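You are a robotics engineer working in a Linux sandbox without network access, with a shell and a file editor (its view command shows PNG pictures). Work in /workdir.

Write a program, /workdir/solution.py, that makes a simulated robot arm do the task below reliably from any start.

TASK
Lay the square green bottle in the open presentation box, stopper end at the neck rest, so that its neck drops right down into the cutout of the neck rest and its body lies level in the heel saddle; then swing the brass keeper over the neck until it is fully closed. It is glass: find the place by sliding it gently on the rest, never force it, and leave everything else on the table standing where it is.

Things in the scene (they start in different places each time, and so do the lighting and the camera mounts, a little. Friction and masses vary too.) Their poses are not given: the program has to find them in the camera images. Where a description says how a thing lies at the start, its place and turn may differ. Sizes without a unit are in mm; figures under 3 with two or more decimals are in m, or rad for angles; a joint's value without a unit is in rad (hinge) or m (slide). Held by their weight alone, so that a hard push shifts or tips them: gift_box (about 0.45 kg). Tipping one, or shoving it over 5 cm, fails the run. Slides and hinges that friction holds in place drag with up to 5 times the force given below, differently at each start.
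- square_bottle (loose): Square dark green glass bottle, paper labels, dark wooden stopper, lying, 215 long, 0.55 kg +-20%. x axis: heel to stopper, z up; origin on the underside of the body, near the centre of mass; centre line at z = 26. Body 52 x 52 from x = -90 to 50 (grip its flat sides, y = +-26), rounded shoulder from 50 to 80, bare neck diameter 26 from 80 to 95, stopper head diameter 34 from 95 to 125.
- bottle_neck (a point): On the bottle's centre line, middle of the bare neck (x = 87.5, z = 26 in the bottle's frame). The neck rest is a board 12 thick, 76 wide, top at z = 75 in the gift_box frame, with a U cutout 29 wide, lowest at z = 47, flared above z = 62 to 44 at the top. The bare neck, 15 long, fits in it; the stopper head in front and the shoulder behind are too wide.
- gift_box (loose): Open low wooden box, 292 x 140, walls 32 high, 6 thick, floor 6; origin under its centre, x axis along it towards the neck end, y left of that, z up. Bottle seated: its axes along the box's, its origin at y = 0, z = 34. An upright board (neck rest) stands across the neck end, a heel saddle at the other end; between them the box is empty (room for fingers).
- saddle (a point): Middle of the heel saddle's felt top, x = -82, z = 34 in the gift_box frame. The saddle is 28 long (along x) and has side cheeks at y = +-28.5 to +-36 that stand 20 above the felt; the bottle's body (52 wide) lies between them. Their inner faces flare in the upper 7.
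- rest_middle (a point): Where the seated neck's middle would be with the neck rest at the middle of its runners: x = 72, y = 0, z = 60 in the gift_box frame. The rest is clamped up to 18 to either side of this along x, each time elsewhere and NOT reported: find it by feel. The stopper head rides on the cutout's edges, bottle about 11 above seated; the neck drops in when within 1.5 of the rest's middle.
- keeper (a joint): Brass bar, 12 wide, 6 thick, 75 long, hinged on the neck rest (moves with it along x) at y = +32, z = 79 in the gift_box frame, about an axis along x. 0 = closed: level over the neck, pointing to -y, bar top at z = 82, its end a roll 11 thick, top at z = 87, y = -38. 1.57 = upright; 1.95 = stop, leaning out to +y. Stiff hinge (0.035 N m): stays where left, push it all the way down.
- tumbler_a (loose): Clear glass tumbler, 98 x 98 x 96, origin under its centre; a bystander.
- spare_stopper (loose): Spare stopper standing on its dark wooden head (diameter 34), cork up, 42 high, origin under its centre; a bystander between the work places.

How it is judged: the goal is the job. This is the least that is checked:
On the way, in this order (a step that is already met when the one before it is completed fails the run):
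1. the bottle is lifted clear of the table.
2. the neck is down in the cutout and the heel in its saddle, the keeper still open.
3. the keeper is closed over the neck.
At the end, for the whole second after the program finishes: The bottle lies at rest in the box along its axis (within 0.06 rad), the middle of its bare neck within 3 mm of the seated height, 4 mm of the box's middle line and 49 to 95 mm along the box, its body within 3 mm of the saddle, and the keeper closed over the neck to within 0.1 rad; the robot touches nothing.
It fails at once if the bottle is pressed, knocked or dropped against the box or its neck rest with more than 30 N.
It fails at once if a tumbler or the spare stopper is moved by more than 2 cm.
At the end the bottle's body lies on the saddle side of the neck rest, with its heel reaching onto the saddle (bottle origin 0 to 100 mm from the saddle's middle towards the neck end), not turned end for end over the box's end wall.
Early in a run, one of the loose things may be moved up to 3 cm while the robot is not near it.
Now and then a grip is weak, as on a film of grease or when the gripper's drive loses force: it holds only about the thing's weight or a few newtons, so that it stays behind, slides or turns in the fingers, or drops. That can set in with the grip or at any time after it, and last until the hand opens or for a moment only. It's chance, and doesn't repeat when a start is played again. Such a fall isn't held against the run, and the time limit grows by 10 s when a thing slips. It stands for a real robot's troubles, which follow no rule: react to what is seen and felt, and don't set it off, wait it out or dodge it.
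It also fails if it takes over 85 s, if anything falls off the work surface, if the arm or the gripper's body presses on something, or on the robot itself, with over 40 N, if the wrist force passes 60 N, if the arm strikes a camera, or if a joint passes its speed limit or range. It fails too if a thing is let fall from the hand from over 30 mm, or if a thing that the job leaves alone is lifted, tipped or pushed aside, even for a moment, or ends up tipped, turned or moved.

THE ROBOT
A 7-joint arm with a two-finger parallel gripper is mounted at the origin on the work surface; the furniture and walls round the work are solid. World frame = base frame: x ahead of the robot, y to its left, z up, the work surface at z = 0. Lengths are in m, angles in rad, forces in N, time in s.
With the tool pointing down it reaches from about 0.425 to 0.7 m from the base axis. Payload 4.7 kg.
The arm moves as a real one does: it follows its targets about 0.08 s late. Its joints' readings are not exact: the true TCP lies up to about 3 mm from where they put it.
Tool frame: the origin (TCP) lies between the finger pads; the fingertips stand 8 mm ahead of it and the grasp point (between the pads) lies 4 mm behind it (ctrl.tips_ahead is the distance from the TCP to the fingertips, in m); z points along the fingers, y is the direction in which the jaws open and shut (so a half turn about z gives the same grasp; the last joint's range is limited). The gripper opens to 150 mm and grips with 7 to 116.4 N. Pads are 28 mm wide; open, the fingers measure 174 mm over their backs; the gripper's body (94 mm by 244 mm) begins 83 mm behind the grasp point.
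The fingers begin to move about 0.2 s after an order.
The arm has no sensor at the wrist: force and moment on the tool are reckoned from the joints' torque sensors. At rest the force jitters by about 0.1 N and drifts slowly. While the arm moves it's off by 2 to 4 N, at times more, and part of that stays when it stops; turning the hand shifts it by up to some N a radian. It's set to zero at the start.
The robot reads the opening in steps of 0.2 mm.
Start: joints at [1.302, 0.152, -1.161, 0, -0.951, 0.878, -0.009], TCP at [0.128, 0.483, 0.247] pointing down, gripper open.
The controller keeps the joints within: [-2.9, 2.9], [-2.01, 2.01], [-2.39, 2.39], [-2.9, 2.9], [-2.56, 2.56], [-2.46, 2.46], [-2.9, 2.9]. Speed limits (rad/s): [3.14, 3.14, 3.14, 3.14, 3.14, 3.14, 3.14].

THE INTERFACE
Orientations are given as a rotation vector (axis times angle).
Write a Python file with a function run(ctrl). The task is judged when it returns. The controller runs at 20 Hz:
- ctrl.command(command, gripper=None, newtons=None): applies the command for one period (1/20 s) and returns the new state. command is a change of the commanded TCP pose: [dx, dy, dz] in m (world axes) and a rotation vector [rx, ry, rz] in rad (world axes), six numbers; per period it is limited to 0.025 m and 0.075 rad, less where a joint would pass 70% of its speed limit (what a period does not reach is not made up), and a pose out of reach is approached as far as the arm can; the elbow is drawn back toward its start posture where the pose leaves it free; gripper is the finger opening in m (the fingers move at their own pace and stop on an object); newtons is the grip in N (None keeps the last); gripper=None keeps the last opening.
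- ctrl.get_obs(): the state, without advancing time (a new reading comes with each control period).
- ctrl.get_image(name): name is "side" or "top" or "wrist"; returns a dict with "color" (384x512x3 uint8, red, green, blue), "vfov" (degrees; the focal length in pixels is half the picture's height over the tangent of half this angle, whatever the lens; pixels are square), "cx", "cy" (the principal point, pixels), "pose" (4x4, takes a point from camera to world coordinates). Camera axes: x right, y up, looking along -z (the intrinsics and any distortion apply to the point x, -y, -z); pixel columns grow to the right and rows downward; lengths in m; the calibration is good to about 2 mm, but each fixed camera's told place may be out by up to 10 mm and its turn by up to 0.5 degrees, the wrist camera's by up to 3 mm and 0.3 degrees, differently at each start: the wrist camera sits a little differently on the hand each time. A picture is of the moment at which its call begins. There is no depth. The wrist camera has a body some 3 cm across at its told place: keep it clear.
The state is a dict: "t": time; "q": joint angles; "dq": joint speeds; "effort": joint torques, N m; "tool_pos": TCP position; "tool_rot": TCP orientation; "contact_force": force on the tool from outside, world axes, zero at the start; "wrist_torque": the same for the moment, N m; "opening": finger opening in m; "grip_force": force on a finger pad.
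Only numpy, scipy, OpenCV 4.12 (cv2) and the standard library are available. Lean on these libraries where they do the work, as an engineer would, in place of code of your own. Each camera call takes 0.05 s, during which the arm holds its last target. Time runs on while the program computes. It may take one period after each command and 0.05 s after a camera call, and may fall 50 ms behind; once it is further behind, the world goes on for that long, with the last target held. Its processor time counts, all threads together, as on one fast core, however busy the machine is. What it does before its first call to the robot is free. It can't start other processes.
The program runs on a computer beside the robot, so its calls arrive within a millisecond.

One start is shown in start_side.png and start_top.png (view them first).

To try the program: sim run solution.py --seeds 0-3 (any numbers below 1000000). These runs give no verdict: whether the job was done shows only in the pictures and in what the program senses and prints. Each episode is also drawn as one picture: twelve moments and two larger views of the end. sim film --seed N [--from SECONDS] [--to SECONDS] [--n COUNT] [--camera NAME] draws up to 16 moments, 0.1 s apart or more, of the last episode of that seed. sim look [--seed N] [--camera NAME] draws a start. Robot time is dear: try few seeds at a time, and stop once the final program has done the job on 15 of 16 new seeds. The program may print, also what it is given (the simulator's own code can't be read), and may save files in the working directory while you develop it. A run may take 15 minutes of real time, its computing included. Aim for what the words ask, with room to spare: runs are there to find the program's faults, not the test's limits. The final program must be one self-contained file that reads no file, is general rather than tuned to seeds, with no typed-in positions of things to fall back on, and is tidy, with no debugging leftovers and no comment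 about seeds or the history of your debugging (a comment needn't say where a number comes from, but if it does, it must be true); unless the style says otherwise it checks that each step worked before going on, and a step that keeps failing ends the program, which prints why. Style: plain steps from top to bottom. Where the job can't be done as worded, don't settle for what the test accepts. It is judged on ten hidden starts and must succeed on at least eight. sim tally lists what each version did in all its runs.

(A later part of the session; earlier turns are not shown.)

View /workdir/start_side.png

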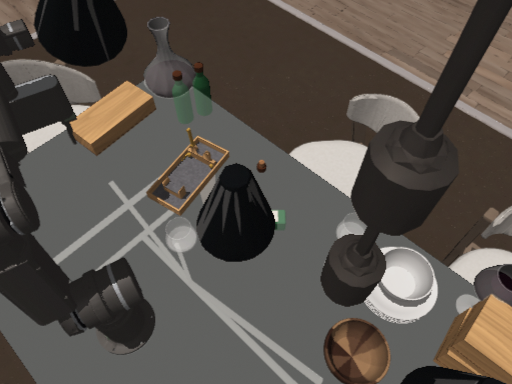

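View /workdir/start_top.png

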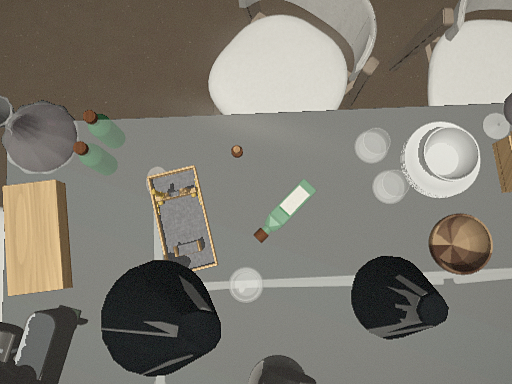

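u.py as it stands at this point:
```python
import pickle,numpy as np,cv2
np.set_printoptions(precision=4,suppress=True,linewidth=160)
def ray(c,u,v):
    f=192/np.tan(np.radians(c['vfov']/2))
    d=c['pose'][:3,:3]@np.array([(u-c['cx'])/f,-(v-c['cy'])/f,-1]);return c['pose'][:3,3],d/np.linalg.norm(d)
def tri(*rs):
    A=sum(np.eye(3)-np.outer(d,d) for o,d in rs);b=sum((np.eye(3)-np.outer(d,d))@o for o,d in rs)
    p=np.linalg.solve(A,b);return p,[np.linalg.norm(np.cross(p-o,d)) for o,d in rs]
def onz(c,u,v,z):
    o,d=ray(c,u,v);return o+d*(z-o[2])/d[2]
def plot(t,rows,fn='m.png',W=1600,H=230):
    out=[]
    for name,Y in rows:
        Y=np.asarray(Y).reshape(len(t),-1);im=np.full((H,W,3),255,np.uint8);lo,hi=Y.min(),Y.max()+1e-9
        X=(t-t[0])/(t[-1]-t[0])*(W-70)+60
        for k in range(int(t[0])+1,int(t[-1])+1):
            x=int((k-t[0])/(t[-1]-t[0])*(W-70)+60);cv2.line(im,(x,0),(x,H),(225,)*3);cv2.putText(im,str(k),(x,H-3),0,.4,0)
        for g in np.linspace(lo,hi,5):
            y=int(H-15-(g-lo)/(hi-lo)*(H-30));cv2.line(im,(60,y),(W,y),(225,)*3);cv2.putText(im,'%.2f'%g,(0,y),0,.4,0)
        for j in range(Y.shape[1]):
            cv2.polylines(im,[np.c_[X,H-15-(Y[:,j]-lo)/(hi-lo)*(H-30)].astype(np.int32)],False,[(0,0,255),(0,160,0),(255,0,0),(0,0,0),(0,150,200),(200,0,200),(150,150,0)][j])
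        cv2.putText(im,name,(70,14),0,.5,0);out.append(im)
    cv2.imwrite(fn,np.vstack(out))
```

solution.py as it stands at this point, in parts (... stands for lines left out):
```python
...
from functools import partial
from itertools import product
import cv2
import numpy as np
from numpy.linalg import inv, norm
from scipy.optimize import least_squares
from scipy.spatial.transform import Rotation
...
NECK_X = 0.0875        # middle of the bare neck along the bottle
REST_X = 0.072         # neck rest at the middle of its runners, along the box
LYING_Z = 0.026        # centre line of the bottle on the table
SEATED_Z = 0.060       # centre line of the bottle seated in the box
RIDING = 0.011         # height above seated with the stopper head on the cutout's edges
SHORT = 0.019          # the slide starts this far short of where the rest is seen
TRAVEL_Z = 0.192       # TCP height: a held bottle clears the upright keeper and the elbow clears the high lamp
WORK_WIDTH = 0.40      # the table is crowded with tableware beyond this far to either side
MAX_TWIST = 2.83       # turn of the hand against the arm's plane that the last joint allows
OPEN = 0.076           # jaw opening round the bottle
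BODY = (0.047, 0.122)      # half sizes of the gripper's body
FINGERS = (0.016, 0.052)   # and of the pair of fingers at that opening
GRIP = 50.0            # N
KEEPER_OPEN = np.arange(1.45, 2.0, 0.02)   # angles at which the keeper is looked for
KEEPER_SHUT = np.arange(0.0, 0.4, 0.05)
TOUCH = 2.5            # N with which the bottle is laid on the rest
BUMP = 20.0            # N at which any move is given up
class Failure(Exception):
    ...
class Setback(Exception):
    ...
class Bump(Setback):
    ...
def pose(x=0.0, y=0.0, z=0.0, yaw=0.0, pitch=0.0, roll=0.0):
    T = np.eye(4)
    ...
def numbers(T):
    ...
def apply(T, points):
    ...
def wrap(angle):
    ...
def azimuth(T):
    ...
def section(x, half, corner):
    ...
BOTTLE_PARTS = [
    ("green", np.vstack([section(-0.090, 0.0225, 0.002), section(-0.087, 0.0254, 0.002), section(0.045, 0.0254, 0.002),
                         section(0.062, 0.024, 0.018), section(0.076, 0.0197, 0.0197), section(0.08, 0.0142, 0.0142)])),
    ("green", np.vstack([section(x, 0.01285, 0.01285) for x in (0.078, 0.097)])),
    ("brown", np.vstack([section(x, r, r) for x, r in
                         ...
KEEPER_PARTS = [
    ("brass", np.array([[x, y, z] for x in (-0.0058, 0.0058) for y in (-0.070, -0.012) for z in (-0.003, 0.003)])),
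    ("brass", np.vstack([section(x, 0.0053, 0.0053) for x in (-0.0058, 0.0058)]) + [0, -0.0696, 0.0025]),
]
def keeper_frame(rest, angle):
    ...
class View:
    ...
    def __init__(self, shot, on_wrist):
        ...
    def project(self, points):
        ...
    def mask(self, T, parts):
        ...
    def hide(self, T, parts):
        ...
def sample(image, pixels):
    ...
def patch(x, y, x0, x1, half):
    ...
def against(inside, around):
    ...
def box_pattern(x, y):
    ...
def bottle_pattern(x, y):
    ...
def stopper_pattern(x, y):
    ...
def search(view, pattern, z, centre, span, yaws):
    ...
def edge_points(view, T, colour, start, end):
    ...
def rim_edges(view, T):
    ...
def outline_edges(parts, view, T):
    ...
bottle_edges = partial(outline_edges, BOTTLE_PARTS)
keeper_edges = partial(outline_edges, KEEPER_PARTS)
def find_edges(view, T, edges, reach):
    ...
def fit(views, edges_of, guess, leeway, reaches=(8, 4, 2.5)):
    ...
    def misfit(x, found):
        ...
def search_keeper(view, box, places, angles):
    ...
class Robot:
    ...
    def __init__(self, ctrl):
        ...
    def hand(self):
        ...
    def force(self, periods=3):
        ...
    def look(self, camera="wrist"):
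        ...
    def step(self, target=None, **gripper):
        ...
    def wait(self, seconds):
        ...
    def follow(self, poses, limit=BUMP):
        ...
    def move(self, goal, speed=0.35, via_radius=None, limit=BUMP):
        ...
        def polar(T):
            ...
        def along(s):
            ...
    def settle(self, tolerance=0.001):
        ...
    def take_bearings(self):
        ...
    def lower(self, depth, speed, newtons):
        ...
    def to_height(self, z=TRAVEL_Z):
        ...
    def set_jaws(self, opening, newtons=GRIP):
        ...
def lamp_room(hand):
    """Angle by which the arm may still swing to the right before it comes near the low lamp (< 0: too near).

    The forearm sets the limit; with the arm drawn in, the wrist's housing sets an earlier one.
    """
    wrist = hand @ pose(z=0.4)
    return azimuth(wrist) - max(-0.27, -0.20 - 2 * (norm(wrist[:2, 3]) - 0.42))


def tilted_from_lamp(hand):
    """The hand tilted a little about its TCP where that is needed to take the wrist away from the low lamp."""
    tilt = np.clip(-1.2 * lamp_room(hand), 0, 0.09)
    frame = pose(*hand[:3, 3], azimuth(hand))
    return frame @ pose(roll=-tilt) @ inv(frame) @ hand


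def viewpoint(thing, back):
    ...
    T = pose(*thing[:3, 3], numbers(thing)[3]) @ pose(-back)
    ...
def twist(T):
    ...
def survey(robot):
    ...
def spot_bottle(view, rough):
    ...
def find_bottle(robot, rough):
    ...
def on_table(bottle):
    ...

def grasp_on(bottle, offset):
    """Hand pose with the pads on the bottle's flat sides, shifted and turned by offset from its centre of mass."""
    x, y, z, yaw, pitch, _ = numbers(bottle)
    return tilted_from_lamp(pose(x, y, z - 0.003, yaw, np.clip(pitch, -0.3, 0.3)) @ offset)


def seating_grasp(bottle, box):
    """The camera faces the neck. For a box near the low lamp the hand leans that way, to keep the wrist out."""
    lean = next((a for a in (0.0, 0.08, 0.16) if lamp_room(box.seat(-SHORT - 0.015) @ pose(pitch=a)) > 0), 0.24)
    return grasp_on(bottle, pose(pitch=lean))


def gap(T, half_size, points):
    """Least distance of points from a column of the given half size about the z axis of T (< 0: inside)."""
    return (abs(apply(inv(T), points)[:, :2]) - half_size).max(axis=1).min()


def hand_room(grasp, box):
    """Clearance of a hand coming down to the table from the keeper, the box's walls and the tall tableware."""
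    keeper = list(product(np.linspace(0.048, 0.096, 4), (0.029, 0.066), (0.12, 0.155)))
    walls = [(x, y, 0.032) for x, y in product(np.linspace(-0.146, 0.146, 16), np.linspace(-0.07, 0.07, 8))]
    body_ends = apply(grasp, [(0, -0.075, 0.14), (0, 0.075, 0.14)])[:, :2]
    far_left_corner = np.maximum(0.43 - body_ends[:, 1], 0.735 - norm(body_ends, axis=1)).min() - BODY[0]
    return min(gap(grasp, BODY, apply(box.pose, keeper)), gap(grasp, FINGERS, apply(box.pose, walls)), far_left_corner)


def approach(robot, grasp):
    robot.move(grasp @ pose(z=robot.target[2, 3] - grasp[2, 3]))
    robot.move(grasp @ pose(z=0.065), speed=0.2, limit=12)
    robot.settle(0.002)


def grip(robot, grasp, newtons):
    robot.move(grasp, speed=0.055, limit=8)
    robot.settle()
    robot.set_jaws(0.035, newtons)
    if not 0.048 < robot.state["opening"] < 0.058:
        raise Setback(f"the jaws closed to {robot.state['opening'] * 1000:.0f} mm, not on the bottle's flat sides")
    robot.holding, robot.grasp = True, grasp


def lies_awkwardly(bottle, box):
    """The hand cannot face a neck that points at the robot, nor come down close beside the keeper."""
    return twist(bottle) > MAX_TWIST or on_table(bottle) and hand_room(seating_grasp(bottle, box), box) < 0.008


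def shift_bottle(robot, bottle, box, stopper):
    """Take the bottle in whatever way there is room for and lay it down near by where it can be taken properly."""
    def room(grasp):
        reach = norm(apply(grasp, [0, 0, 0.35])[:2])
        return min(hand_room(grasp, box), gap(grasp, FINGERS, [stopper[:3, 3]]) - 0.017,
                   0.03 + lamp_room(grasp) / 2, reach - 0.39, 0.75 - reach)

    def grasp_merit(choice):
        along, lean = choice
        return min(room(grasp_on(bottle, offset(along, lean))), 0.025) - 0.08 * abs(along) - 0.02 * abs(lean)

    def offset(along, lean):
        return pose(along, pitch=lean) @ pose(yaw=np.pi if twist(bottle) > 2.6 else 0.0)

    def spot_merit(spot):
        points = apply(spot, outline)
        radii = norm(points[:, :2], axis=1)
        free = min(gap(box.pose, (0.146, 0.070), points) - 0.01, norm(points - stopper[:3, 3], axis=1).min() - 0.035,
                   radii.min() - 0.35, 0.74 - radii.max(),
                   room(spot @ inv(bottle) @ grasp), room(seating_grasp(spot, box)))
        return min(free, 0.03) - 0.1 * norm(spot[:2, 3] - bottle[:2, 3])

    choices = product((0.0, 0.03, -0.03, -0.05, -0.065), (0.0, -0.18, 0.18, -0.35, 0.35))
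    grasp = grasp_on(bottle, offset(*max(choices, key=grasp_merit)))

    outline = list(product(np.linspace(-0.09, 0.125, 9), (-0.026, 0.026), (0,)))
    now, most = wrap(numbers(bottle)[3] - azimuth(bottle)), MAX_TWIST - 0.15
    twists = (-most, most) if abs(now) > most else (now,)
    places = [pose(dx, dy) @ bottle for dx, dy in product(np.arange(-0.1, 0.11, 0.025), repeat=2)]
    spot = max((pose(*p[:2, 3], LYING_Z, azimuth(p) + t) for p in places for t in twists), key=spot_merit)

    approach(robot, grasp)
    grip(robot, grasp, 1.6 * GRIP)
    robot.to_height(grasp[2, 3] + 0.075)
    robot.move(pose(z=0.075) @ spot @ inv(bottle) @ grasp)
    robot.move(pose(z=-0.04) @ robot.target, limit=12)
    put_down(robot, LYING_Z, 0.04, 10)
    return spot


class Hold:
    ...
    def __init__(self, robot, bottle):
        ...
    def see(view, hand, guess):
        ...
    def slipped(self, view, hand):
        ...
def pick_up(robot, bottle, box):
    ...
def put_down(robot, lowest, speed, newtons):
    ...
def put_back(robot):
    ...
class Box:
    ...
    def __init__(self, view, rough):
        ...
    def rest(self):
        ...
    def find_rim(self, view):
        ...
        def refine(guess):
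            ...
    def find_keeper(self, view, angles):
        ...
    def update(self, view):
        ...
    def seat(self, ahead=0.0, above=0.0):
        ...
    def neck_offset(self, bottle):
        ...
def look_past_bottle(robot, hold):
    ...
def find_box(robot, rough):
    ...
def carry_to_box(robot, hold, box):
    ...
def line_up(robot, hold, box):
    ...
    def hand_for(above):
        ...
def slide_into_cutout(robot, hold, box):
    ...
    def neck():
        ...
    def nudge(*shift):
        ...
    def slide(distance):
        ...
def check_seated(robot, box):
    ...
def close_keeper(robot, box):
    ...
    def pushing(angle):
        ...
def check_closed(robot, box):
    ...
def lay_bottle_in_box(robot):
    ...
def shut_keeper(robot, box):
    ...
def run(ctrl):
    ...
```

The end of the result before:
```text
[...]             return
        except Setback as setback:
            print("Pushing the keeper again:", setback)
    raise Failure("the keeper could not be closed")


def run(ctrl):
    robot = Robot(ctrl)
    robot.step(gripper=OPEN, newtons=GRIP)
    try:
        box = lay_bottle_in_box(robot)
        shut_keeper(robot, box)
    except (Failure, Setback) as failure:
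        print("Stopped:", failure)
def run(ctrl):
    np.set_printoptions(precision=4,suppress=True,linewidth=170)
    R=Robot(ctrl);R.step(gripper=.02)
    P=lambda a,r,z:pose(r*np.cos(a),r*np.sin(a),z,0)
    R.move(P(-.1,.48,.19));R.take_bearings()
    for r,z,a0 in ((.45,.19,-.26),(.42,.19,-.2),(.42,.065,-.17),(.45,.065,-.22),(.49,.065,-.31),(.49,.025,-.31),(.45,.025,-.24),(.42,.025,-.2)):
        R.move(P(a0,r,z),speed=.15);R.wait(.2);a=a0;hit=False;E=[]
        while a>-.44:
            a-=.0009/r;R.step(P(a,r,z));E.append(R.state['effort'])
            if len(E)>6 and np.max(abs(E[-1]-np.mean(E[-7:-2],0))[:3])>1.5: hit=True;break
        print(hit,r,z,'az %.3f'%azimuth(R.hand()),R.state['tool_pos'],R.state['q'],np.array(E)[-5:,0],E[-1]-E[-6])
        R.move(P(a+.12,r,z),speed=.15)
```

```bash
cd /workdir && cat > t17.py <<'E'
from u import *; from solution import *
D,L=pickle.load(open('d/r_316533.pkl','rb'))
for o in L[-40::3]+L[-3:]:
    T=pose(*o['tool_pos']);T[:3,:3]=Rotation.from_rotvec(o['tool_rot']).as_matrix();T=T@pose(yaw=np.pi,roll=np.pi)
    w=T@pose(z=.4)
    print('%.2f'%o['t'],o['tool_pos'],'az %.3f'%azimuth(T),'waz %.3f wr %.3f room %.3f'%(azimuth(w),norm(w[:2,3]),lamp_room(T)),o['q'],o['effort'][:4],o['opening'])
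E
python3 t17.py; grep -l "wrist1\|0.265" *.py *.txt; cat out.txt | tail -30
```

```bash
cd /workdir && for i in 9 10 11 12 13 14 15; do echo "== t$i"; head -c 1500 t$i.py; done; ls pics | head -100
```

```text
9.20 [ 0.4278 -0.1741  0.0536] az -0.386 waz -0.308 wr 0.464 room -0.038 [-0.3103  0.1232 -1.6499 -0.0918 -0.8531  0.5244 -1.3989] [ -4.1677 -16.2861  12.7256  -3.1338] 0.075922
9.35 [ 0.4292 -0.1734  0.0459] az -0.384 waz -0.306 wr 0.464 room -0.036 [-0.3081  0.1308 -1.6608 -0.0922 -0.8455  0.5112 -1.3988] [ -7.0813 -16.6097  11.8367  -3.6813] 0.075922
9.50 [ 0.4293 -0.1743  0.0382] az -0.386 waz -0.308 wr 0.464 room -0.038 [-0.3103  0.1384 -1.6718 -0.0921 -0.8377  0.4988 -1.3985] [ -8.1966 -17.0939  11.8213  -3.2865] 0.075922
9.65 [ 0.4275 -0.1755  0.0311] az -0.390 waz -0.312 wr 0.463 room -0.042 [-0.3145  0.1452 -1.682  -0.0919 -0.8308  0.4913 -1.3983] [ -4.9159 -17.6276  13.2747  -3.7216] 0.075922
9.80 [ 0.4264 -0.1767  0.0262] az -0.393 waz -0.316 wr 0.463 room -0.046 [-0.318   0.1502 -1.6891 -0.0919 -0.8258  0.4855 -1.398 ] [ -4.0612 -16.6478  13.7001  -4.5131] 0.075922
9.95 [ 0.4265 -0.1769  0.0235] az -0.393 waz -0.316 wr 0.463 room -0.046 [-0.3185  0.1533 -1.6926 -0.0919 -0.8225  0.4818 -1.398 ] [ -3.2495 -17.1868  14.2891  -4.6389] 0.075922
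10.10 [ 0.4265 -0.1773  0.0229] az -0.394 waz -0.316 wr 0.463 room -0.046 [-0.3185  0.1541 -1.6934 -0.093  -0.8213  0.4811 -1.398 ] [ -1.0771 -17.2292  14.2467  -3.3428] 0.075922
10.25 [ 0.4267 -0.1774  0.0229] az -0.394 waz -0.316 wr 0.463 room -0.046 [-0.3185  0.1541 -1.6934 -0.093  -0.8209  0.4811 -1.398 ] [  0.3553 -17.578   14.4276  -3.3281] 0.075922
10.40 [ 0.4268 -0.1775  0.0229] az -0.394 waz -0.316 wr 0.464 room -0.046 [-0.3185  0.1541 -1.6934 -0.093  -0.8206  0.4811 -1.3979] [  1.7448 -17.9586  14.2254  -3.4151] 0.075922
10.55 [ 0.4266 -0.1773  0.0229] az -0.394 waz -0.316 wr 0.464 room -0.046 [-0.3185  0.1542 -1.6933 -0.0929 -0.8201  0.4825 -1.3979] [  3.2064 -18.4866  13.797   -3.2771] 0.052173
10.75 [ 0.4266 -0.1773  0.0229] az -0.394 waz -0.316 wr 0.464 room -0.046 [-0.3185  0.1541 -1.6933 -0.0929 -0.8203  0.4824 -1.3978] [  5.1013 -22.5728  14.918   -3.2127] 0.051799
10.90 [ 0.4245 -0.1765  0.0234] az -0.394 waz -0.316 wr 0.463 room -0.046 [-0.318   0.1524 -1.6941 -0.0929 -0.8216  0.4868 -1.3982] [  4.1635 -48.2929  37.5959  -2.5439] 0.051799
11.05 [ 0.4177 -0.1729  0.0314] az -0.392 waz -0.313 wr 0.464 room -0.043 [-0.3145  0.144  -1.6828 -0.0925 -0.8344  0.5147 -1.4012] [ -1.3375 -63.274   43.707   -2.3091] 0.051799
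11.20 [ 0.4257 -0.1743  0.0392] az -0.389 waz -0.310 wr 0.464 room -0.040 [-0.3119  0.1371 -1.6709 -0.0929 -0.8372  0.5109 -1.402 ] [ -5.4646 -55.4661  35.3346  -1.4841] 0.051799
11.10 [ 0.42   -0.173   0.0338] az -0.391 waz -0.311 wr 0.464 room -0.041 [-0.3134  0.1422 -1.6788 -0.0925 -0.8354  0.5146 -1.4017] [ -2.4009 -64.2836  42.1911  -1.6864] 0.051799
11.15 [ 0.4227 -0.1737  0.0362] az -0.390 waz -0.311 wr 0.464 room -0.041 [-0.3126  0.1399 -1.6753 -0.0929 -0.8367  0.5117 -1.4019] [ -3.6946 -61.0149  41.065   -1.9989] 0.051799
11.20 [ 0.4257 -0.1743  0.0392] az -0.389 waz -0.310 wr 0.464 room -0.040 [-0.3119  0.1371 -1.6709 -0.0929 -0.8372  0.5109 -1.402 ] [ -5.4646 -55.4661  35.3346  -1.4841] 0.051799
  printed:
      0.1 survey
      0.4 find_box
           1 rim [ 0.4763  0.3252 -0.0024  0.0058  0.      0.    ] 1.00
      2.8 find_bottle
           2 bot [ 0.4365  0.0066  0.0199 -0.0007  0.0156  0.    ] 1.00
           3 bot [0.4366 0.0066 0.0199 0.0009 0.0044 0.    ] 1.00
           3 bot [0.4366 0.0066 0.0196 0.0013 0.     0.    ] 1.00
      5.9 pick_up
           4 bot [ 0.4366  0.0067  0.0218 -0.      0.0019  0.    ] 1.00
           5 bot [ 0.4361  0.0074  0.0253  0.0025  0.     -0.0002] 0.97
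           5 bot [ 0.4361  0.0074  0.0256  0.0025  0.0031 -0.0002] 0.98
           6 bot [ 0.4371  0.0074  0.0442  0.0021 -0.0039 -0.0001] 0.98
     11.6 carry_to_box
           7 bot [ 0.4959  0.3269  0.1917  0.0072 -0.0192 -0.0001] 0.90
           7 rim [ 0.4763  0.3384 -0.0023 -0.0041  0.      0.    ] 0.19
           7 rim [ 0.4957  0.348  -0.0022  0.0075  0.      0.    ] 0.94
     13.5 line_up
           8 bot [0.4607 0.3487 0.0989 0.0075 0.0127 0.0009] 0.92
           8 rim [ 0.4957  0.3481 -0.002   0.0051  0.      0.    ] 0.92
           8 kee [ 0.5519  0.3804  0.077   0.0051  0.     -1.6694] 0.52
           9 bot [ 0.4454  0.3484  0.0863  0.0063 -0.0077 -0.0015] 0.84
           9 rim [ 0.4957  0.3481 -0.0019  0.0055  0.      0.    ] 0.93
           9 kee [ 0.5605  0.3804  0.0771  0.0055  0.     -1.4505] 0.32
    Laying the bottle down as it is: the keeper is not where it should be in the wrist picture
     16.7 put_down
    Stopped: enough
    log r_319625
seed 2000 drawn, picture: /workdir/pics/film_34_2000.png
1 run
```

```text
== t9
from u import *; import solution as S; from solution import *; import sys,time
f0=fit
def f1(v,e,*a,**k):
    T,q=f0(v,e,*a,**k)
    print('%.2f'%q,end=' ')
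    return T,q
S.fit=f1
for f in sys.argv[1:]:
  D=pickle.load(open(f'd/{f}.pkl','rb'))[0];T0=None
  for i,d in enumerate(D):
    F={x[0]:x[1] for x in d.get('fits',[])}
    if 'rim' in F:
        v=View(d,True);T0=F['rim'] if T0 is None else T0
        if 'bot' in F:v.hide(F['bot'],BOTTLE_PARTS)
        shut='kee' in F and 'bot' not in F and d['obs']['t']>25;t=time.process_time()
        try:
            b=Box(v,T0);c=search_keeper(v,b.pose,KEEPER_SHUT if shut else KEEPER_OPEN);print(np.array(c),end=' ');b.find_keeper(v,KEEPER_SHUT if shut else KEEPER_OPEN);print(f,i,numbers(b.pose)[:4],'%.4f %.3f'%(b.rest_x,b.angle),numbers(b.rest)[:2],'%.2f'%(time.process_time()-t))
        except Exception as e:print(f,i,e)
== t10
from u import *; from solution import *
O=[]
for f,i in (('r_319625',9),)*4:
    d=pickle.load(open(f'd/{f}.pkl','rb'))[0][i];v=View(d,True);F={x[0]:x[1] for x in d['fits']}
    if 'bot' in F:v.hide(F['bot'],BOTTLE_PARTS)
    c=search_keeper(v,F['rim'],KEEPER_OPEN);print(c)
    T,q=fit([v],keeper_edges,keeper_frame(F['rim']@pose(c[0]),c[1]),[0.004, 0, 0, 0, 0, 0.1], (5, 3, 2.5))
    p,n,at,vis=find_edges(v,T,keeper_edges(v,T),3);print(q,len(p),vis)
    m=v.project(apply(T,[0,-.035,0])).astype(int);x0,y0=m[0]-65,max(0,m[1]-40);sc=7
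    im=cv2.cvtColor(np.uint8(np.clip(v.contrast['brass']*3+30,0,255)*(.5+.5*v.clear)),cv2.COLOR_GRAY2BGR)
    im=cv2.resize(im[y0:y0+80,x0:x0+130],None,fx=sc,fy=sc,interpolation=cv2.INTER_CUBIC)
    for a in v.project(apply(T,[e[1] for e in keeper_edges(v,T)])):cv2.circle(im,np.int32((a-[x0,y0]+.5)*sc),2,(0,0,255),-1)
    for a in at:cv2.circle(im,np.int32((a-[x0,y0]+.5)*sc),2,(0,255,0),-1)
    O.append(im)
cv2.imwrite('m.png',np.vstack([np.hstack(O[:2]),np.hstack(O[2:])]))
== t11
from u import *; from solution import *; import glob
D,L=pickle.load(open('d/p2.pkl','rb'));d=D[13];o=d['obs'];print(o['tool_pos'],o['q'])
# FK fit with offsets over all logs
Q=[];P=[]
for f in glob.glob('d/r_*.pkl')+['d/p2.pkl']:
    for x in pickle.load(open(f,'rb'))[1]:
        if abs(x['q'][3])<.003:Q.append(x['q']);P.append(x['tool_pos'])
q=np.array(Q);p=np.array(P)
a=np.c_[q[:,1],q[:,1]-q[:,2],q[:,1]-q[:,2]-q[:,4],q[:,1]-q[:,2]-q[:,4]+q[:,5]]
r=p[:,0]*np.cos(q[:,0])+p[:,1]*np.sin(q[:,0]);lat=-p[:,0]*np.sin(q[:,0])+p[:,1]*np.cos(q[:,0]);print('lat',lat.mean(),lat.std())
A=np.vstack([np.c_[np.sin(a),np.cos(a[:,:3]),0*r,1+0*r],np.c_[np.cos(a),-np.sin(a[:,:3]),1+0*r,0*r]]);x,res,*_=np.linalg.lstsq(A,np.r_[r,p[:,2]],rcond=None);print(x,np.sqrt(res/len(r)))
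print(np.c_[np.hypot(p[:,0],p[:,1]),p[:,2],a][::400])
im=cv2.resize(d['color'][170:384,270:480,::-1],None,fx=5,fy=5,interpolation=cv2.INTER_CUBIC);v=View(d,False)
T=pose(yaw=o['q'][0])
for rr in np.arange(.1,.5,.05):
  for l in (-.1,-.05,0,.05):
    u=(v.project(apply(T,[rr,l,.578-(rr-.05)*.055]))-[270,170]+.5)*5;cv2.circle(im,u.astype(int),3,(0,0,255) if l else (0,255,255),-1)
for z,R in((.508,.075),(.678,.022)):
  for t in np.linspace(0,6.28,30):
    u=(v.project([.265+R*np.cos(t),-.197+R*np.sin(t),z])-[270,170]+.5)*5;cv2.circle(im,u.astype(int),2,(0,255,0),-1)
cv2.imwrite('m.png',cv2.convertScaleAbs(im,alpha=1.6))
== t12
from u import *; from solution import *; from scipy.optimize import minimize_scalar
def arm(rw,zw):
    def sol(a3):
        x,z=rw-.1149*np.sin(a3),zw-.1149*np.cos(a3)-.241;d=np.hypot(x,z);b=np.arctan2(x,z)
        a1=b-np.arccos((d*d+.3416**2-.3723**2)/(2*d*.3416));a2=b+np.arccos((d*d+.3723**2-.3416**2)/(2*d*.3723));return a1,a2,a3
    def cost(a3):
        a1,a2,a3=sol(a3);return np.sum((np.array([a1,a1-a2,a2-a3,np.pi-a3])-[.152,-1.161,-.951,.878])**2)
    return sol(minimize_scalar(cost,bounds=(1.9,2.9),method='bounded').x)
def clear(r,az,z,lamp=(.265,-.197,.508,.075)):
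    a1,a2,a3=arm(r,z+.354);q1=az-.0047/r
    E=np.array([.3416*np.sin(a1),0,.241+.3416*np.cos(a1)]);u=np.array([np.sin(a2),0,np.cos(a2)]);n=np.array([np.cos(a2),0,-np.sin(a2)])
    t=np.linspace(0,2*np.pi,40)[:,None];Y=np.array([0,1,0])
    fore=np.vstack([E+s*u+(.042 if s<=.245 else .032)*(np.cos(t)*n+np.sin(t)*Y) for s in np.arange(.1,.34,.005)])
    hous=np.vstack([E+.3723*u+l*Y+.043*(np.cos(t)*n+np.sin(t)*u) for l in np.arange(-.075,0,.01)])
    def d(P):
        P=apply(pose(yaw=q1),P);rho=np.hypot(P[:,0]-lamp[0],P[:,1]-lamp[1]);h=P[:,2]-lamp[2]
        return np.maximum(np.maximum((rho-(lamp[3]-.312*h))*.955,-h),h-.17).min()*1000
    return np.array([d(fore),d(hous)]).round(0)
if __name__=='__main__':
  print(arm(.4844,.1534+.354),arm(.5962,.0239+.354))
  for n,*p in [('HIT fore',.52,-.41,.16),('HIT hous',.444,-.33,.145),('HIT hous',.45,-.35,.19),('HIT fore',.49,-.31,.025),('ok',.49,-.459,.19),('ok',== t13
from u import *; from solution import *
O=[]
for f,i in (('r_324617',20),('r_341369',17),('r_346225',12),('r_322223',16)):
    D,L=pickle.load(open(f'd/{f}.pkl','rb'));d=D[i];v=View(d,True);b=Box(v,[x[1] for x in D[i-1]['fits']+d['fits'] if x[0]=='rim'][0] if f!='r_324617' else pose(.4708,-.178,0,.069));b.find_keeper(v,KEEPER_SHUT)
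    print(f,'cam',apply(inv(b.rest),d['pose'][:3,3]),b.angle,b.pose[2,3])
    for k in range(1,len(L)-1):
        o=L[k]
        if o['contact_force'][2]>9 and o['contact_force'][2]>=max(L[k-1]['contact_force'][2],L[k+1]['contact_force'][2]):
            T=pose(*o['tool_pos']);T[:3,:3]=Rotation.from_rotvec(o['tool_rot']).as_matrix();T=T@pose(yaw=np.pi,roll=np.pi)
            print('   ',o['t'],apply(inv(b.rest)@T,[0,o['opening']/2,-.008])*1e3,numbers(T)[5],o['contact_force'])
    T=keeper_frame(b.rest,0);m=v.project(apply(T,[0,-.04,0])).astype(int);x0,y0=m[0]-65,max(0,m[1]-35);sc=7
    im=cv2.resize(d['color'][y0:y0+70,x0:x0+130,::-1],None,fx=sc,fy=sc,interpolation=cv2.INTER_CUBIC)
    for a in v.project(np.vstack([apply(T,[e[1] for e in keeper_edges(v,T)]),apply(T,[[x,0,0] for x in np.linspace(-.012,.012,9)]),apply(b.pose,[e[1] for e in rim_edges(v,b.pose)])])):cv2.circle(im,np.int32((a-[x0,y0]+.5)*sc),2,(0,0,255),-1)
    O.append(im)
cv2.imwrite('m.png',np.vstack([np.hstack(O[:2]),np.hstack(O[2:])]))
== t14
from u import *; from solution import *; import sys
D,L=pickle.load(open('d/r_319740.pkl','rb'))
for i in range(9,len(D)):
  o=D[i]['obs'];T=pose(*o['tool_pos']);T[:3,:3]=Rotation.from_rotvec(o['tool_rot']).as_matrix();T=T@pose(yaw=np.pi,roll=np.pi)
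  for f in D[i].get('fits',[]):
    if f[0]=='bot':print(i,round(o['t'],1),numbers(inv(T)@f[1]),round(f[2],2),numbers(f[1])[[2,4]],apply(inv(T)@f[1],[[.05,0,0],[.11,0,0]]).ravel()*1e3)
ims=[]
for f,a,b in (('r_324617',21.3,27.3),('r_352574',17.8,23.4),('r_344822',20.8,27.3),('r_319740',50.3,57.6)):
    L=[o for o in pickle.load(open(f'd/{f}.pkl','rb'))[1] if a<=o['t']<=b];g=lambda k:np.array([o[k] for o in L]);t=g('t');p=g('tool_pos');c=g('cmd')
    plot(t,[('x',np.c_[c[:,0],p[:,0]]*1e3),('z',np.c_[c[:,2],p[:,2]]*1e3),('F',g('contact_force'))],W=900,H=190);ims.append(cv2.imread('m.png'))
cv2.imwrite('m.png',np.vstack([np.hstack(ims[:2]),np.hstack(ims[2:])]))
== t15
from u import *; from solution import *; import time
A=np.load('d/dist.npy');n=0
for s,a in enumerate(A):
    b=Box.__new__(Box);b.pose=pose(a[1],a[2],0,a[3]);b.rest_x=REST_X;o=pose(a[5],a[6],LYING_Z,a[7])
    if lies_awkwardly(o,b):print(s,twist(o),hand_room(seating_grasp(o,b),b))
film_10_0.png
film_11_49.png
film_12_13.png
film_13_13.png
film_14_49.png
film_15_12.png
film_16_49.png
film_17_49.png
film_18_67.png
film_19_29.png
film_20_2.png
film_21_5.png
film_25_1000.png
film_25_1001.png
film_25_1002.png
film_25_1003.png
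film_26_1003.png
film_27_1001.png
film_28_1003.png
film_29_1001.png
film_2_1.png
film_33_2000.png
film_33_2001.png
film_33_2002.png
film_33_2003.png
film_34_2000.png
film_35_2000.png
film_39_3000.png
film_39_3001.png
film_39_3002.png
film_39_3003.png
film_3_39.png
film_43_4000.png
film_43_4001.png
film_43_4002.png
film_43_4003.png
film_44_4002.png
film_4_30.png
film_5_30.png
film_6_0.png
film_7_7.png
film_8_7.png
film_9_30.png
look_1.png
look_2.png
look_3.png
look_4.png
look_5.png
look_6.png
look_7.png
look_88.png
part_0_1.png
part_1_1.png
part_2_30.png
part_3_1001.png
part_4_1003.png
part_5_1003.png
part_6_1003.png
part_7_3002.png
```

```bash
cd /workdir && cat t12.py; python3 t12.py; python3 - <<'E'
import numpy as np
np.set_printoptions(precision=3,suppress=True,linewidth=170)
A=np.load('d/dist.npy');print(A.shape)
w=lambda a:(a+np.pi)%(2*np.pi)-np.pi
for n,i in(('box',1),('bottle',5)):
  az=np.arctan2(A[:,i+1],A[:,i]);r=np.hypot(A[:,i],A[:,i+1])
  for k in np.argsort(az)[:14]:print(n,k,'az %.3f r %.3f twist %.2f'%(az[k],r[k],w(A[k,i+2]-az[k])))
E
```

```text
from u import *; from solution import *; from scipy.optimize import minimize_scalar
def arm(rw,zw):
    def sol(a3):
        x,z=rw-.1149*np.sin(a3),zw-.1149*np.cos(a3)-.241;d=np.hypot(x,z);b=np.arctan2(x,z)
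        a1=b-np.arccos((d*d+.3416**2-.3723**2)/(2*d*.3416));a2=b+np.arccos((d*d+.3723**2-.3416**2)/(2*d*.3723));return a1,a2,a3
    def cost(a3):
        a1,a2,a3=sol(a3);return np.sum((np.array([a1,a1-a2,a2-a3,np.pi-a3])-[.152,-1.161,-.951,.878])**2)
    return sol(minimize_scalar(cost,bounds=(1.9,2.9),method='bounded').x)
def clear(r,az,z,lamp=(.265,-.197,.508,.075)):
    a1,a2,a3=arm(r,z+.354);q1=az-.0047/r
    E=np.array([.3416*np.sin(a1),0,.241+.3416*np.cos(a1)]);u=np.array([np.sin(a2),0,np.cos(a2)]);n=np.array([np.cos(a2),0,-np.sin(a2)])
    t=np.linspace(0,2*np.pi,40)[:,None];Y=np.array([0,1,0])
    fore=np.vstack([E+s*u+(.042 if s<=.245 else .032)*(np.cos(t)*n+np.sin(t)*Y) for s in np.arange(.1,.34,.005)])
    hous=np.vstack([E+.3723*u+l*Y+.043*(np.cos(t)*n+np.sin(t)*u) for l in np.arange(-.075,0,.01)])
    def d(P):
        P=apply(pose(yaw=q1),P);rho=np.hypot(P[:,0]-lamp[0],P[:,1]-lamp[1]);h=P[:,2]-lamp[2]
        return np.maximum(np.maximum((rho-(lamp[3]-.312*h))*.955,-h),h-.17).min()*1000
    return np.array([d(fore),d(hous)]).round(0)
if __name__=='__main__':
  print(arm(.4844,.1534+.354),arm(.5962,.0239+.354))
  for n,*p in [('HIT fore',.52,-.41,.16),('HIT hous',.444,-.33,.145),('HIT hous',.45,-.35,.19),('HIT fore',.49,-.31,.025),('ok',.49,-.459,.19),('ok',.485,-.279,.022),('ok',.482,-.35,.11),('ok',.492,-.343,.114),('ok',.471,-.308,.07),('ok',.479,-.303,.057),('ok',.49,-.312,.065),('ok',.42,-.182,.065),('ok',.45,-.332,.19)]: print(n,p,clear(*p))
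  for z in (.023,.057,.1,.15,.192):
    print('z',z)
    for r in (.42,.44,.46,.48,.5,.55,.62): print('  ',r,next((round(a,2) for a in np.arange(-.05,-.55,-.01) if clear(r,a,z).min()<0),None),end='')
    print()
(np.float64(0.11350528094017964), np.float64(1.530137980889757), np.float64(2.445037030707485)) (np.float64(0.49594628785579464), np.float64(1.7628592193286488), np.float64(2.5062211526087665))
HIT fore [0.52, -0.41, 0.16] [-18.  27.]
HIT hous [0.444, -0.33, 0.145] [ 13. -24.]
HIT hous [0.45, -0.35, 0.19] [ 17. -19.]
HIT fore [0.49, -0.31, 0.025] [-8. 10.]
ok [0.49, -0.459, 0.19] [-18.   2.]
ok [0.485, -0.279, 0.022] [-1. 12.]
ok [0.482, -0.35, 0.11] [-0. -5.]
ok [0.492, -0.343, 0.114] [-1.  5.]
ok [0.471, -0.308, 0.07] [ 4. -9.]
ok [0.479, -0.303, 0.057] [-0. -3.]
ok [0.49, -0.312, 0.065] [-4.  3.]
ok [0.42, -0.182, 0.065] [39. -2.]
ok [0.45, -0.332, 0.19] [ 23. -13.]
z 0.023
   0.42 -0.21   0.44 -0.24   0.46 -0.29   0.48 -0.28   0.5 -0.28   0.55 -0.28   0.62 -0.28
z 0.057
   0.42 -0.18   0.44 -0.21   0.46 -0.25   0.48 -0.3   0.5 -0.29   0.55 -0.29   0.62 -0.28
z 0.1
   0.42 -0.2   0.44 -0.22   0.46 -0.26   0.48 -0.32   0.5 -0.32   0.55 -0.31   0.62 -0.3
z 0.15
   0.42 -0.23   0.44 -0.25   0.46 -0.29   0.48 -0.35   0.5 -0.37   0.55 -0.34   0.62 -0.32
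z 0.192
   0.42 -0.26   0.44 -0.28   0.46 -0.31   0.48 -0.39   0.5 -0.41   0.55 -0.36   0.62 -0.33
(80, 8)
box 23 az -0.799 r 0.318 twist -2.34
box 49 az -0.360 r 0.511 twist 0.44
box 30 az -0.335 r 0.510 twist 0.41
box 44 az -0.290 r 0.490 twist 0.51
box 76 az -0.287 r 0.494 twist 0.37
box 42 az -0.274 r 0.546 twist 0.35
box 75 az -0.270 r 0.629 twist 0.35
box 56 az -0.248 r 0.555 twist 0.33
box 10 az -0.242 r 0.567 twist 0.04
box 57 az -0.234 r 0.586 twist 0.17
box 28 az -0.227 r 0.515 twist 0.03
box 36 az -0.224 r 0.576 twist 0.16
box 26 az -0.220 r 0.514 twist 0.30
box 0 az -0.208 r 0.562 twist -0.06
bottle 23 az -0.799 r 0.318 twist -2.34
bottle 60 az -0.426 r 0.551 twist 0.96
bottle 7 az -0.313 r 0.481 twist 1.16
bottle 67 az -0.313 r 0.481 twist 1.37
bottle 32 az -0.308 r 0.619 twist 0.11
bottle 12 az -0.296 r 0.466 twist 0.83
bottle 39 az -0.279 r 0.639 twist 2.18
bottle 1 az -0.262 r 0.478 twist 1.64
bottle 58 az -0.256 r 0.506 twist -0.05
bottle 16 az -0.253 r 0.543 twist -2.98
bottle 3 az -0.249 r 0.584 twist 2.99
bottle 37 az -0.248 r 0.439 twist -0.27
bottle 74 az -0.244 r 0.497 twist -0.59
bottle 14 az -0.237 r 0.681 twist -2.59
```

```bash
cd /workdir && python3 - <<'E'
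exec(open('ed.py').read())
between('def seating_grasp','def gap(','''def seating_grasp(bottle, box):
    """The camera faces the neck. Near the low lamp the hand leans that way, to keep the wrist out at both places."""
    def merit(grasp):
        lean = numbers(inv(bottle) @ grasp)[4]
        at_box = box.seat(-SHORT - 0.015) @ pose(pitch=lean)
        return min(lamp_room(grasp) + 0.003, lamp_room(at_box), 0.0) if lean < MAX_LEAN else -np.inf

    return max((grasp_on(bottle, pose(pitch=lean)) for lean in (0.0, 0.08, 0.16, 0.24)), key=merit)


''')
rep('''OPEN = 0.076  ''','''MAX_LEAN = 0.255       # lean of the hand towards the neck at which its body still clears the upright keeper
OPEN = 0.076  ''')
rep('''def approach(robot, grasp):
''','''def approach(robot, grasp):
    if lamp_room(grasp) < -0.025:
        raise Failure("the arm cannot get at the bottle without striking the low lamp")
''')
between('def lies_awkwardly','def shift_bottle','''def lies_awkwardly(bottle, box):
    """The hand cannot face a neck that points at the robot, nor come down close beside the keeper or the lamp."""
    grasp = seating_grasp(bottle, box)
    cramped = hand_room(grasp, box) < 0.008 or lamp_room(grasp) < -0.012
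    return twist(bottle) > MAX_TWIST or on_table(bottle) and cramped


''')
save()
E
cat > t18.py <<'E'
from u import *; from solution import *; import time
A=np.load('d/dist.npy');A=np.vstack([A,[0,.4684,.2788,-.12,0,.427,-.1768,1.1066]])
t=time.process_time()
for s,a in enumerate(A):
    b=Box.__new__(Box);b.pose=pose(a[1],a[2],0,a[3]);b.rest_x=REST_X;o=pose(a[5],a[6],LYING_Z,a[7])
    g=seating_grasp(o,b);n=numbers(inv(o)@g)
    if abs(n[4:]).max()>.001 or lies_awkwardly(o,b):print(s,n[3:],'%.3f %.3f'%(lamp_room(g),lamp_room(b.seat(-.034)@pose(pitch=n[4]))),lies_awkwardly(o,b),'box r %.2f az %.2f'%(np.hypot(a[1],a[2]),azimuth(b.pose)))
t=time.process_time()
for i in range(162):seating_grasp(o,b)
print(time.process_time()-t)
E
python3 t18.py
```

```text
0 [-0.  0.  0.] 0.720 0.068 True box r 0.56 az -0.21
3 [0. 0. 0.] 0.021 0.600 True box r 0.63 az 0.31
7 [-0.0005  0.0468 -0.0204] -0.000 0.935 False box r 0.61 az 0.63
12 [-0.0002  0.023  -0.0211] 0.001 1.020 False box r 0.52 az 0.69
15 [0. 0. 0.] 0.842 0.318 True box r 0.59 az 0.03
16 [0. 0. 0.] 0.017 0.768 True box r 0.53 az 0.45
20 [-0.0001  0.0329 -0.0059] 0.004 0.519 False box r 0.54 az 0.23
23 [-0.002  -0.0644  0.0629] -0.686 -0.545 True box r 0.32 az -0.80
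30 [-0.    0.24 -0.  ] 0.678 -0.032 False box r 0.51 az -0.34
32 [-0.0071  0.243  -0.0298] -0.008 0.755 False box r 0.57 az 0.53
37 [ 0.     -0.003  -0.0108] 0.001 0.679 False box r 0.57 az 0.38
39 [0.     0.009  0.0063] -0.002 0.727 False box r 0.51 az 0.41
42 [0.   0.16 0.  ] 0.761 0.005 True box r 0.55 az -0.27
44 [ 0.    0.24 -0.  ] 0.555 0.022 False box r 0.49 az -0.29
45 [0. 0. 0.] 0.525 0.080 True box r 0.57 az -0.16
48 [0. 0. 0.] 0.612 0.193 True box r 0.57 az -0.06
49 [0.   0.24 0.  ] 0.549 -0.055 False box r 0.51 az -0.36
56 [-0.    0.08 -0.  ] 0.759 0.012 False box r 0.55 az -0.25
60 [-0.0092  0.2264 -0.0479] -0.014 0.760 True box r 0.50 az 0.51
67 [-0.0003  0.05   -0.0101] -0.000 0.692 False box r 0.51 az 0.40
68 [0. 0. 0.] 0.607 0.329 True box r 0.53 az 0.06
69 [0. 0. 0.] 0.528 0.238 True box r 0.53 az -0.02
70 [0. 0. 0.] 0.843 0.683 True box r 0.89 az 0.45
75 [0.   0.16 0.  ] 0.847 0.007 False box r 0.63 az -0.27
76 [0.   0.24 0.  ] 0.907 0.013 False box r 0.49 az -0.29
80 [-0.0005  0.1447 -0.0047] 0.001 0.798 False box r 0.55 az 0.54
0.19402576199999988
```

```bash
cd /workdir && python3 - <<'E'
exec(open('ed.py').read())
rep("tilt = np.clip(-1.2 * lamp_room(hand), 0, 0.09)","tilt = np.clip(-lamp_room(hand) * norm(hand[:2, 3]) / WRIST_Z, 0, 0.09)")
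rep("wrist = hand @ pose(z=0.4)","wrist = hand @ pose(z=WRIST_Z)")
rep('''MAX_LEAN = ''','''WRIST_Z = 0.40         # from the TCP up to the arm's wrist
MAX_LEAN = ''')
rep("lamp_room(grasp) + 0.003","lamp_room(grasp) + 0.005")
save()
E
python3 t18.py | grep -v "0. 0. 0."; python3 mkdbg.py 0 && sim run dbg.py --seeds 4002,60
```

```text
0 [-0.  0.  0.] 0.720 0.068 True box r 0.56 az -0.21
7 [-0.0005  0.047  -0.0204] -0.000 0.935 False box r 0.61 az 0.63
12 [-0.0002  0.0223 -0.0205] -0.000 1.020 False box r 0.52 az 0.69
20 [-0.0001  0.0288 -0.0052] 0.000 0.520 False box r 0.54 az 0.23
23 [-0.002  -0.0644  0.0629] -0.686 -0.545 True box r 0.32 az -0.80
30 [-0.    0.24 -0.  ] 0.678 -0.032 False box r 0.51 az -0.34
32 [-0.0002  0.0063 -0.0592] -0.000 0.847 False box r 0.57 az 0.53
37 [ 0.     -0.0027 -0.0099] 0.000 0.679 False box r 0.57 az 0.38
39 [0.0001 0.012  0.0083] -0.000 0.726 False box r 0.51 az 0.41
42 [0.   0.16 0.  ] 0.761 0.005 True box r 0.55 az -0.27
44 [ 0.    0.24 -0.  ] 0.555 0.022 False box r 0.49 az -0.29
49 [0.   0.24 0.  ] 0.549 -0.055 False box r 0.51 az -0.36
56 [-0.    0.08 -0.  ] 0.759 0.012 False box r 0.55 az -0.25
60 [-0.0104  0.2335 -0.053 ] -0.009 0.759 False box r 0.50 az 0.51
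67 [-0.0003  0.0502 -0.0102] -0.000 0.692 False box r 0.51 az 0.40
75 [0.   0.16 0.  ] 0.847 0.007 False box r 0.63 az -0.27
76 [0.   0.24 0.  ] 0.907 0.013 False box r 0.49 az -0.29
80 [-0.0005  0.1423 -0.0045] -0.001 0.799 False box r 0.55 az 0.54
0.1850999390000001
seed 4002: ran (38.24 s, 0.89 s of it while the program computed)
  peaks (forces smoothed over 0.04 s; joint_speed as a share of its limit): {'wrist_N': 13.3, 'joint_speed': 0.59}
  printed:
      0.1 survey
      0.4 find_box
      2.9 find_bottle
      6.3 pick_up
     12.1 carry_to_box
     14.4 line_up
     19.6 slide_into_cutout
     26.1 check_seated
    Bottle seated: neck [-0.6 -0.5 -2.2] mm from the middle of its seat.
     27.2 close_keeper
     34.9 check_closed
    Keeper closed: -0.03 rad.
    log r_316533
seed 60: ran (36.5 s, 0.85 s of it while the program computed)
  peaks (forces smoothed over 0.04 s; joint_speed as a share of its limit): {'wrist_N': 11.49, 'joint_speed': 0.4}
  printed:
      0.1 survey
      0.4 find_box
           1 rim [0.4529 0.2582 0.0001 0.2506 0.     0.    ] 0.50
      2.9 find_bottle
      6.4 pick_up
     12.3 carry_to_box
     14.9 line_up
     18.8 slide_into_cutout
     24.7 check_seated
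    Bottle seated: neck [-0.2 -0.4 -1.7] mm from the middle of its seat.
     25.6 close_keeper
     33.1 check_closed
    Keeper closed: -0.03 rad.
    log r_345181
seed 60 drawn, picture: /workdir/pics/film_46_60.png
seed 4002 drawn, picture: /workdir/pics/film_46_4002.png
2 run
```

View /workdir/pics/film_46_60.png

```bash
cd /workdir && python3 - <<'E'
from u import *; from solution import *
ims=[]
for f in ('r_316533','r_345181'):
    L=[o for o in pickle.load(open(f'd/{f}.pkl','rb'))[1] if 5<=o['t']<=27];g=lambda k:np.array([o[k] for o in L]);t=g('t');p=g('tool_pos');c=g('cmd')
    plot(t,[('z',np.c_[c[:,2],p[:,2]]*1e3),('eff',g('effort')[:,:4]),('F',g('contact_force'))],W=1300,H=170);ims.append(cv2.imread('m.png'))
cv2.imwrite('m.png',np.vstack(ims))
E
```

View /workdir/m.png

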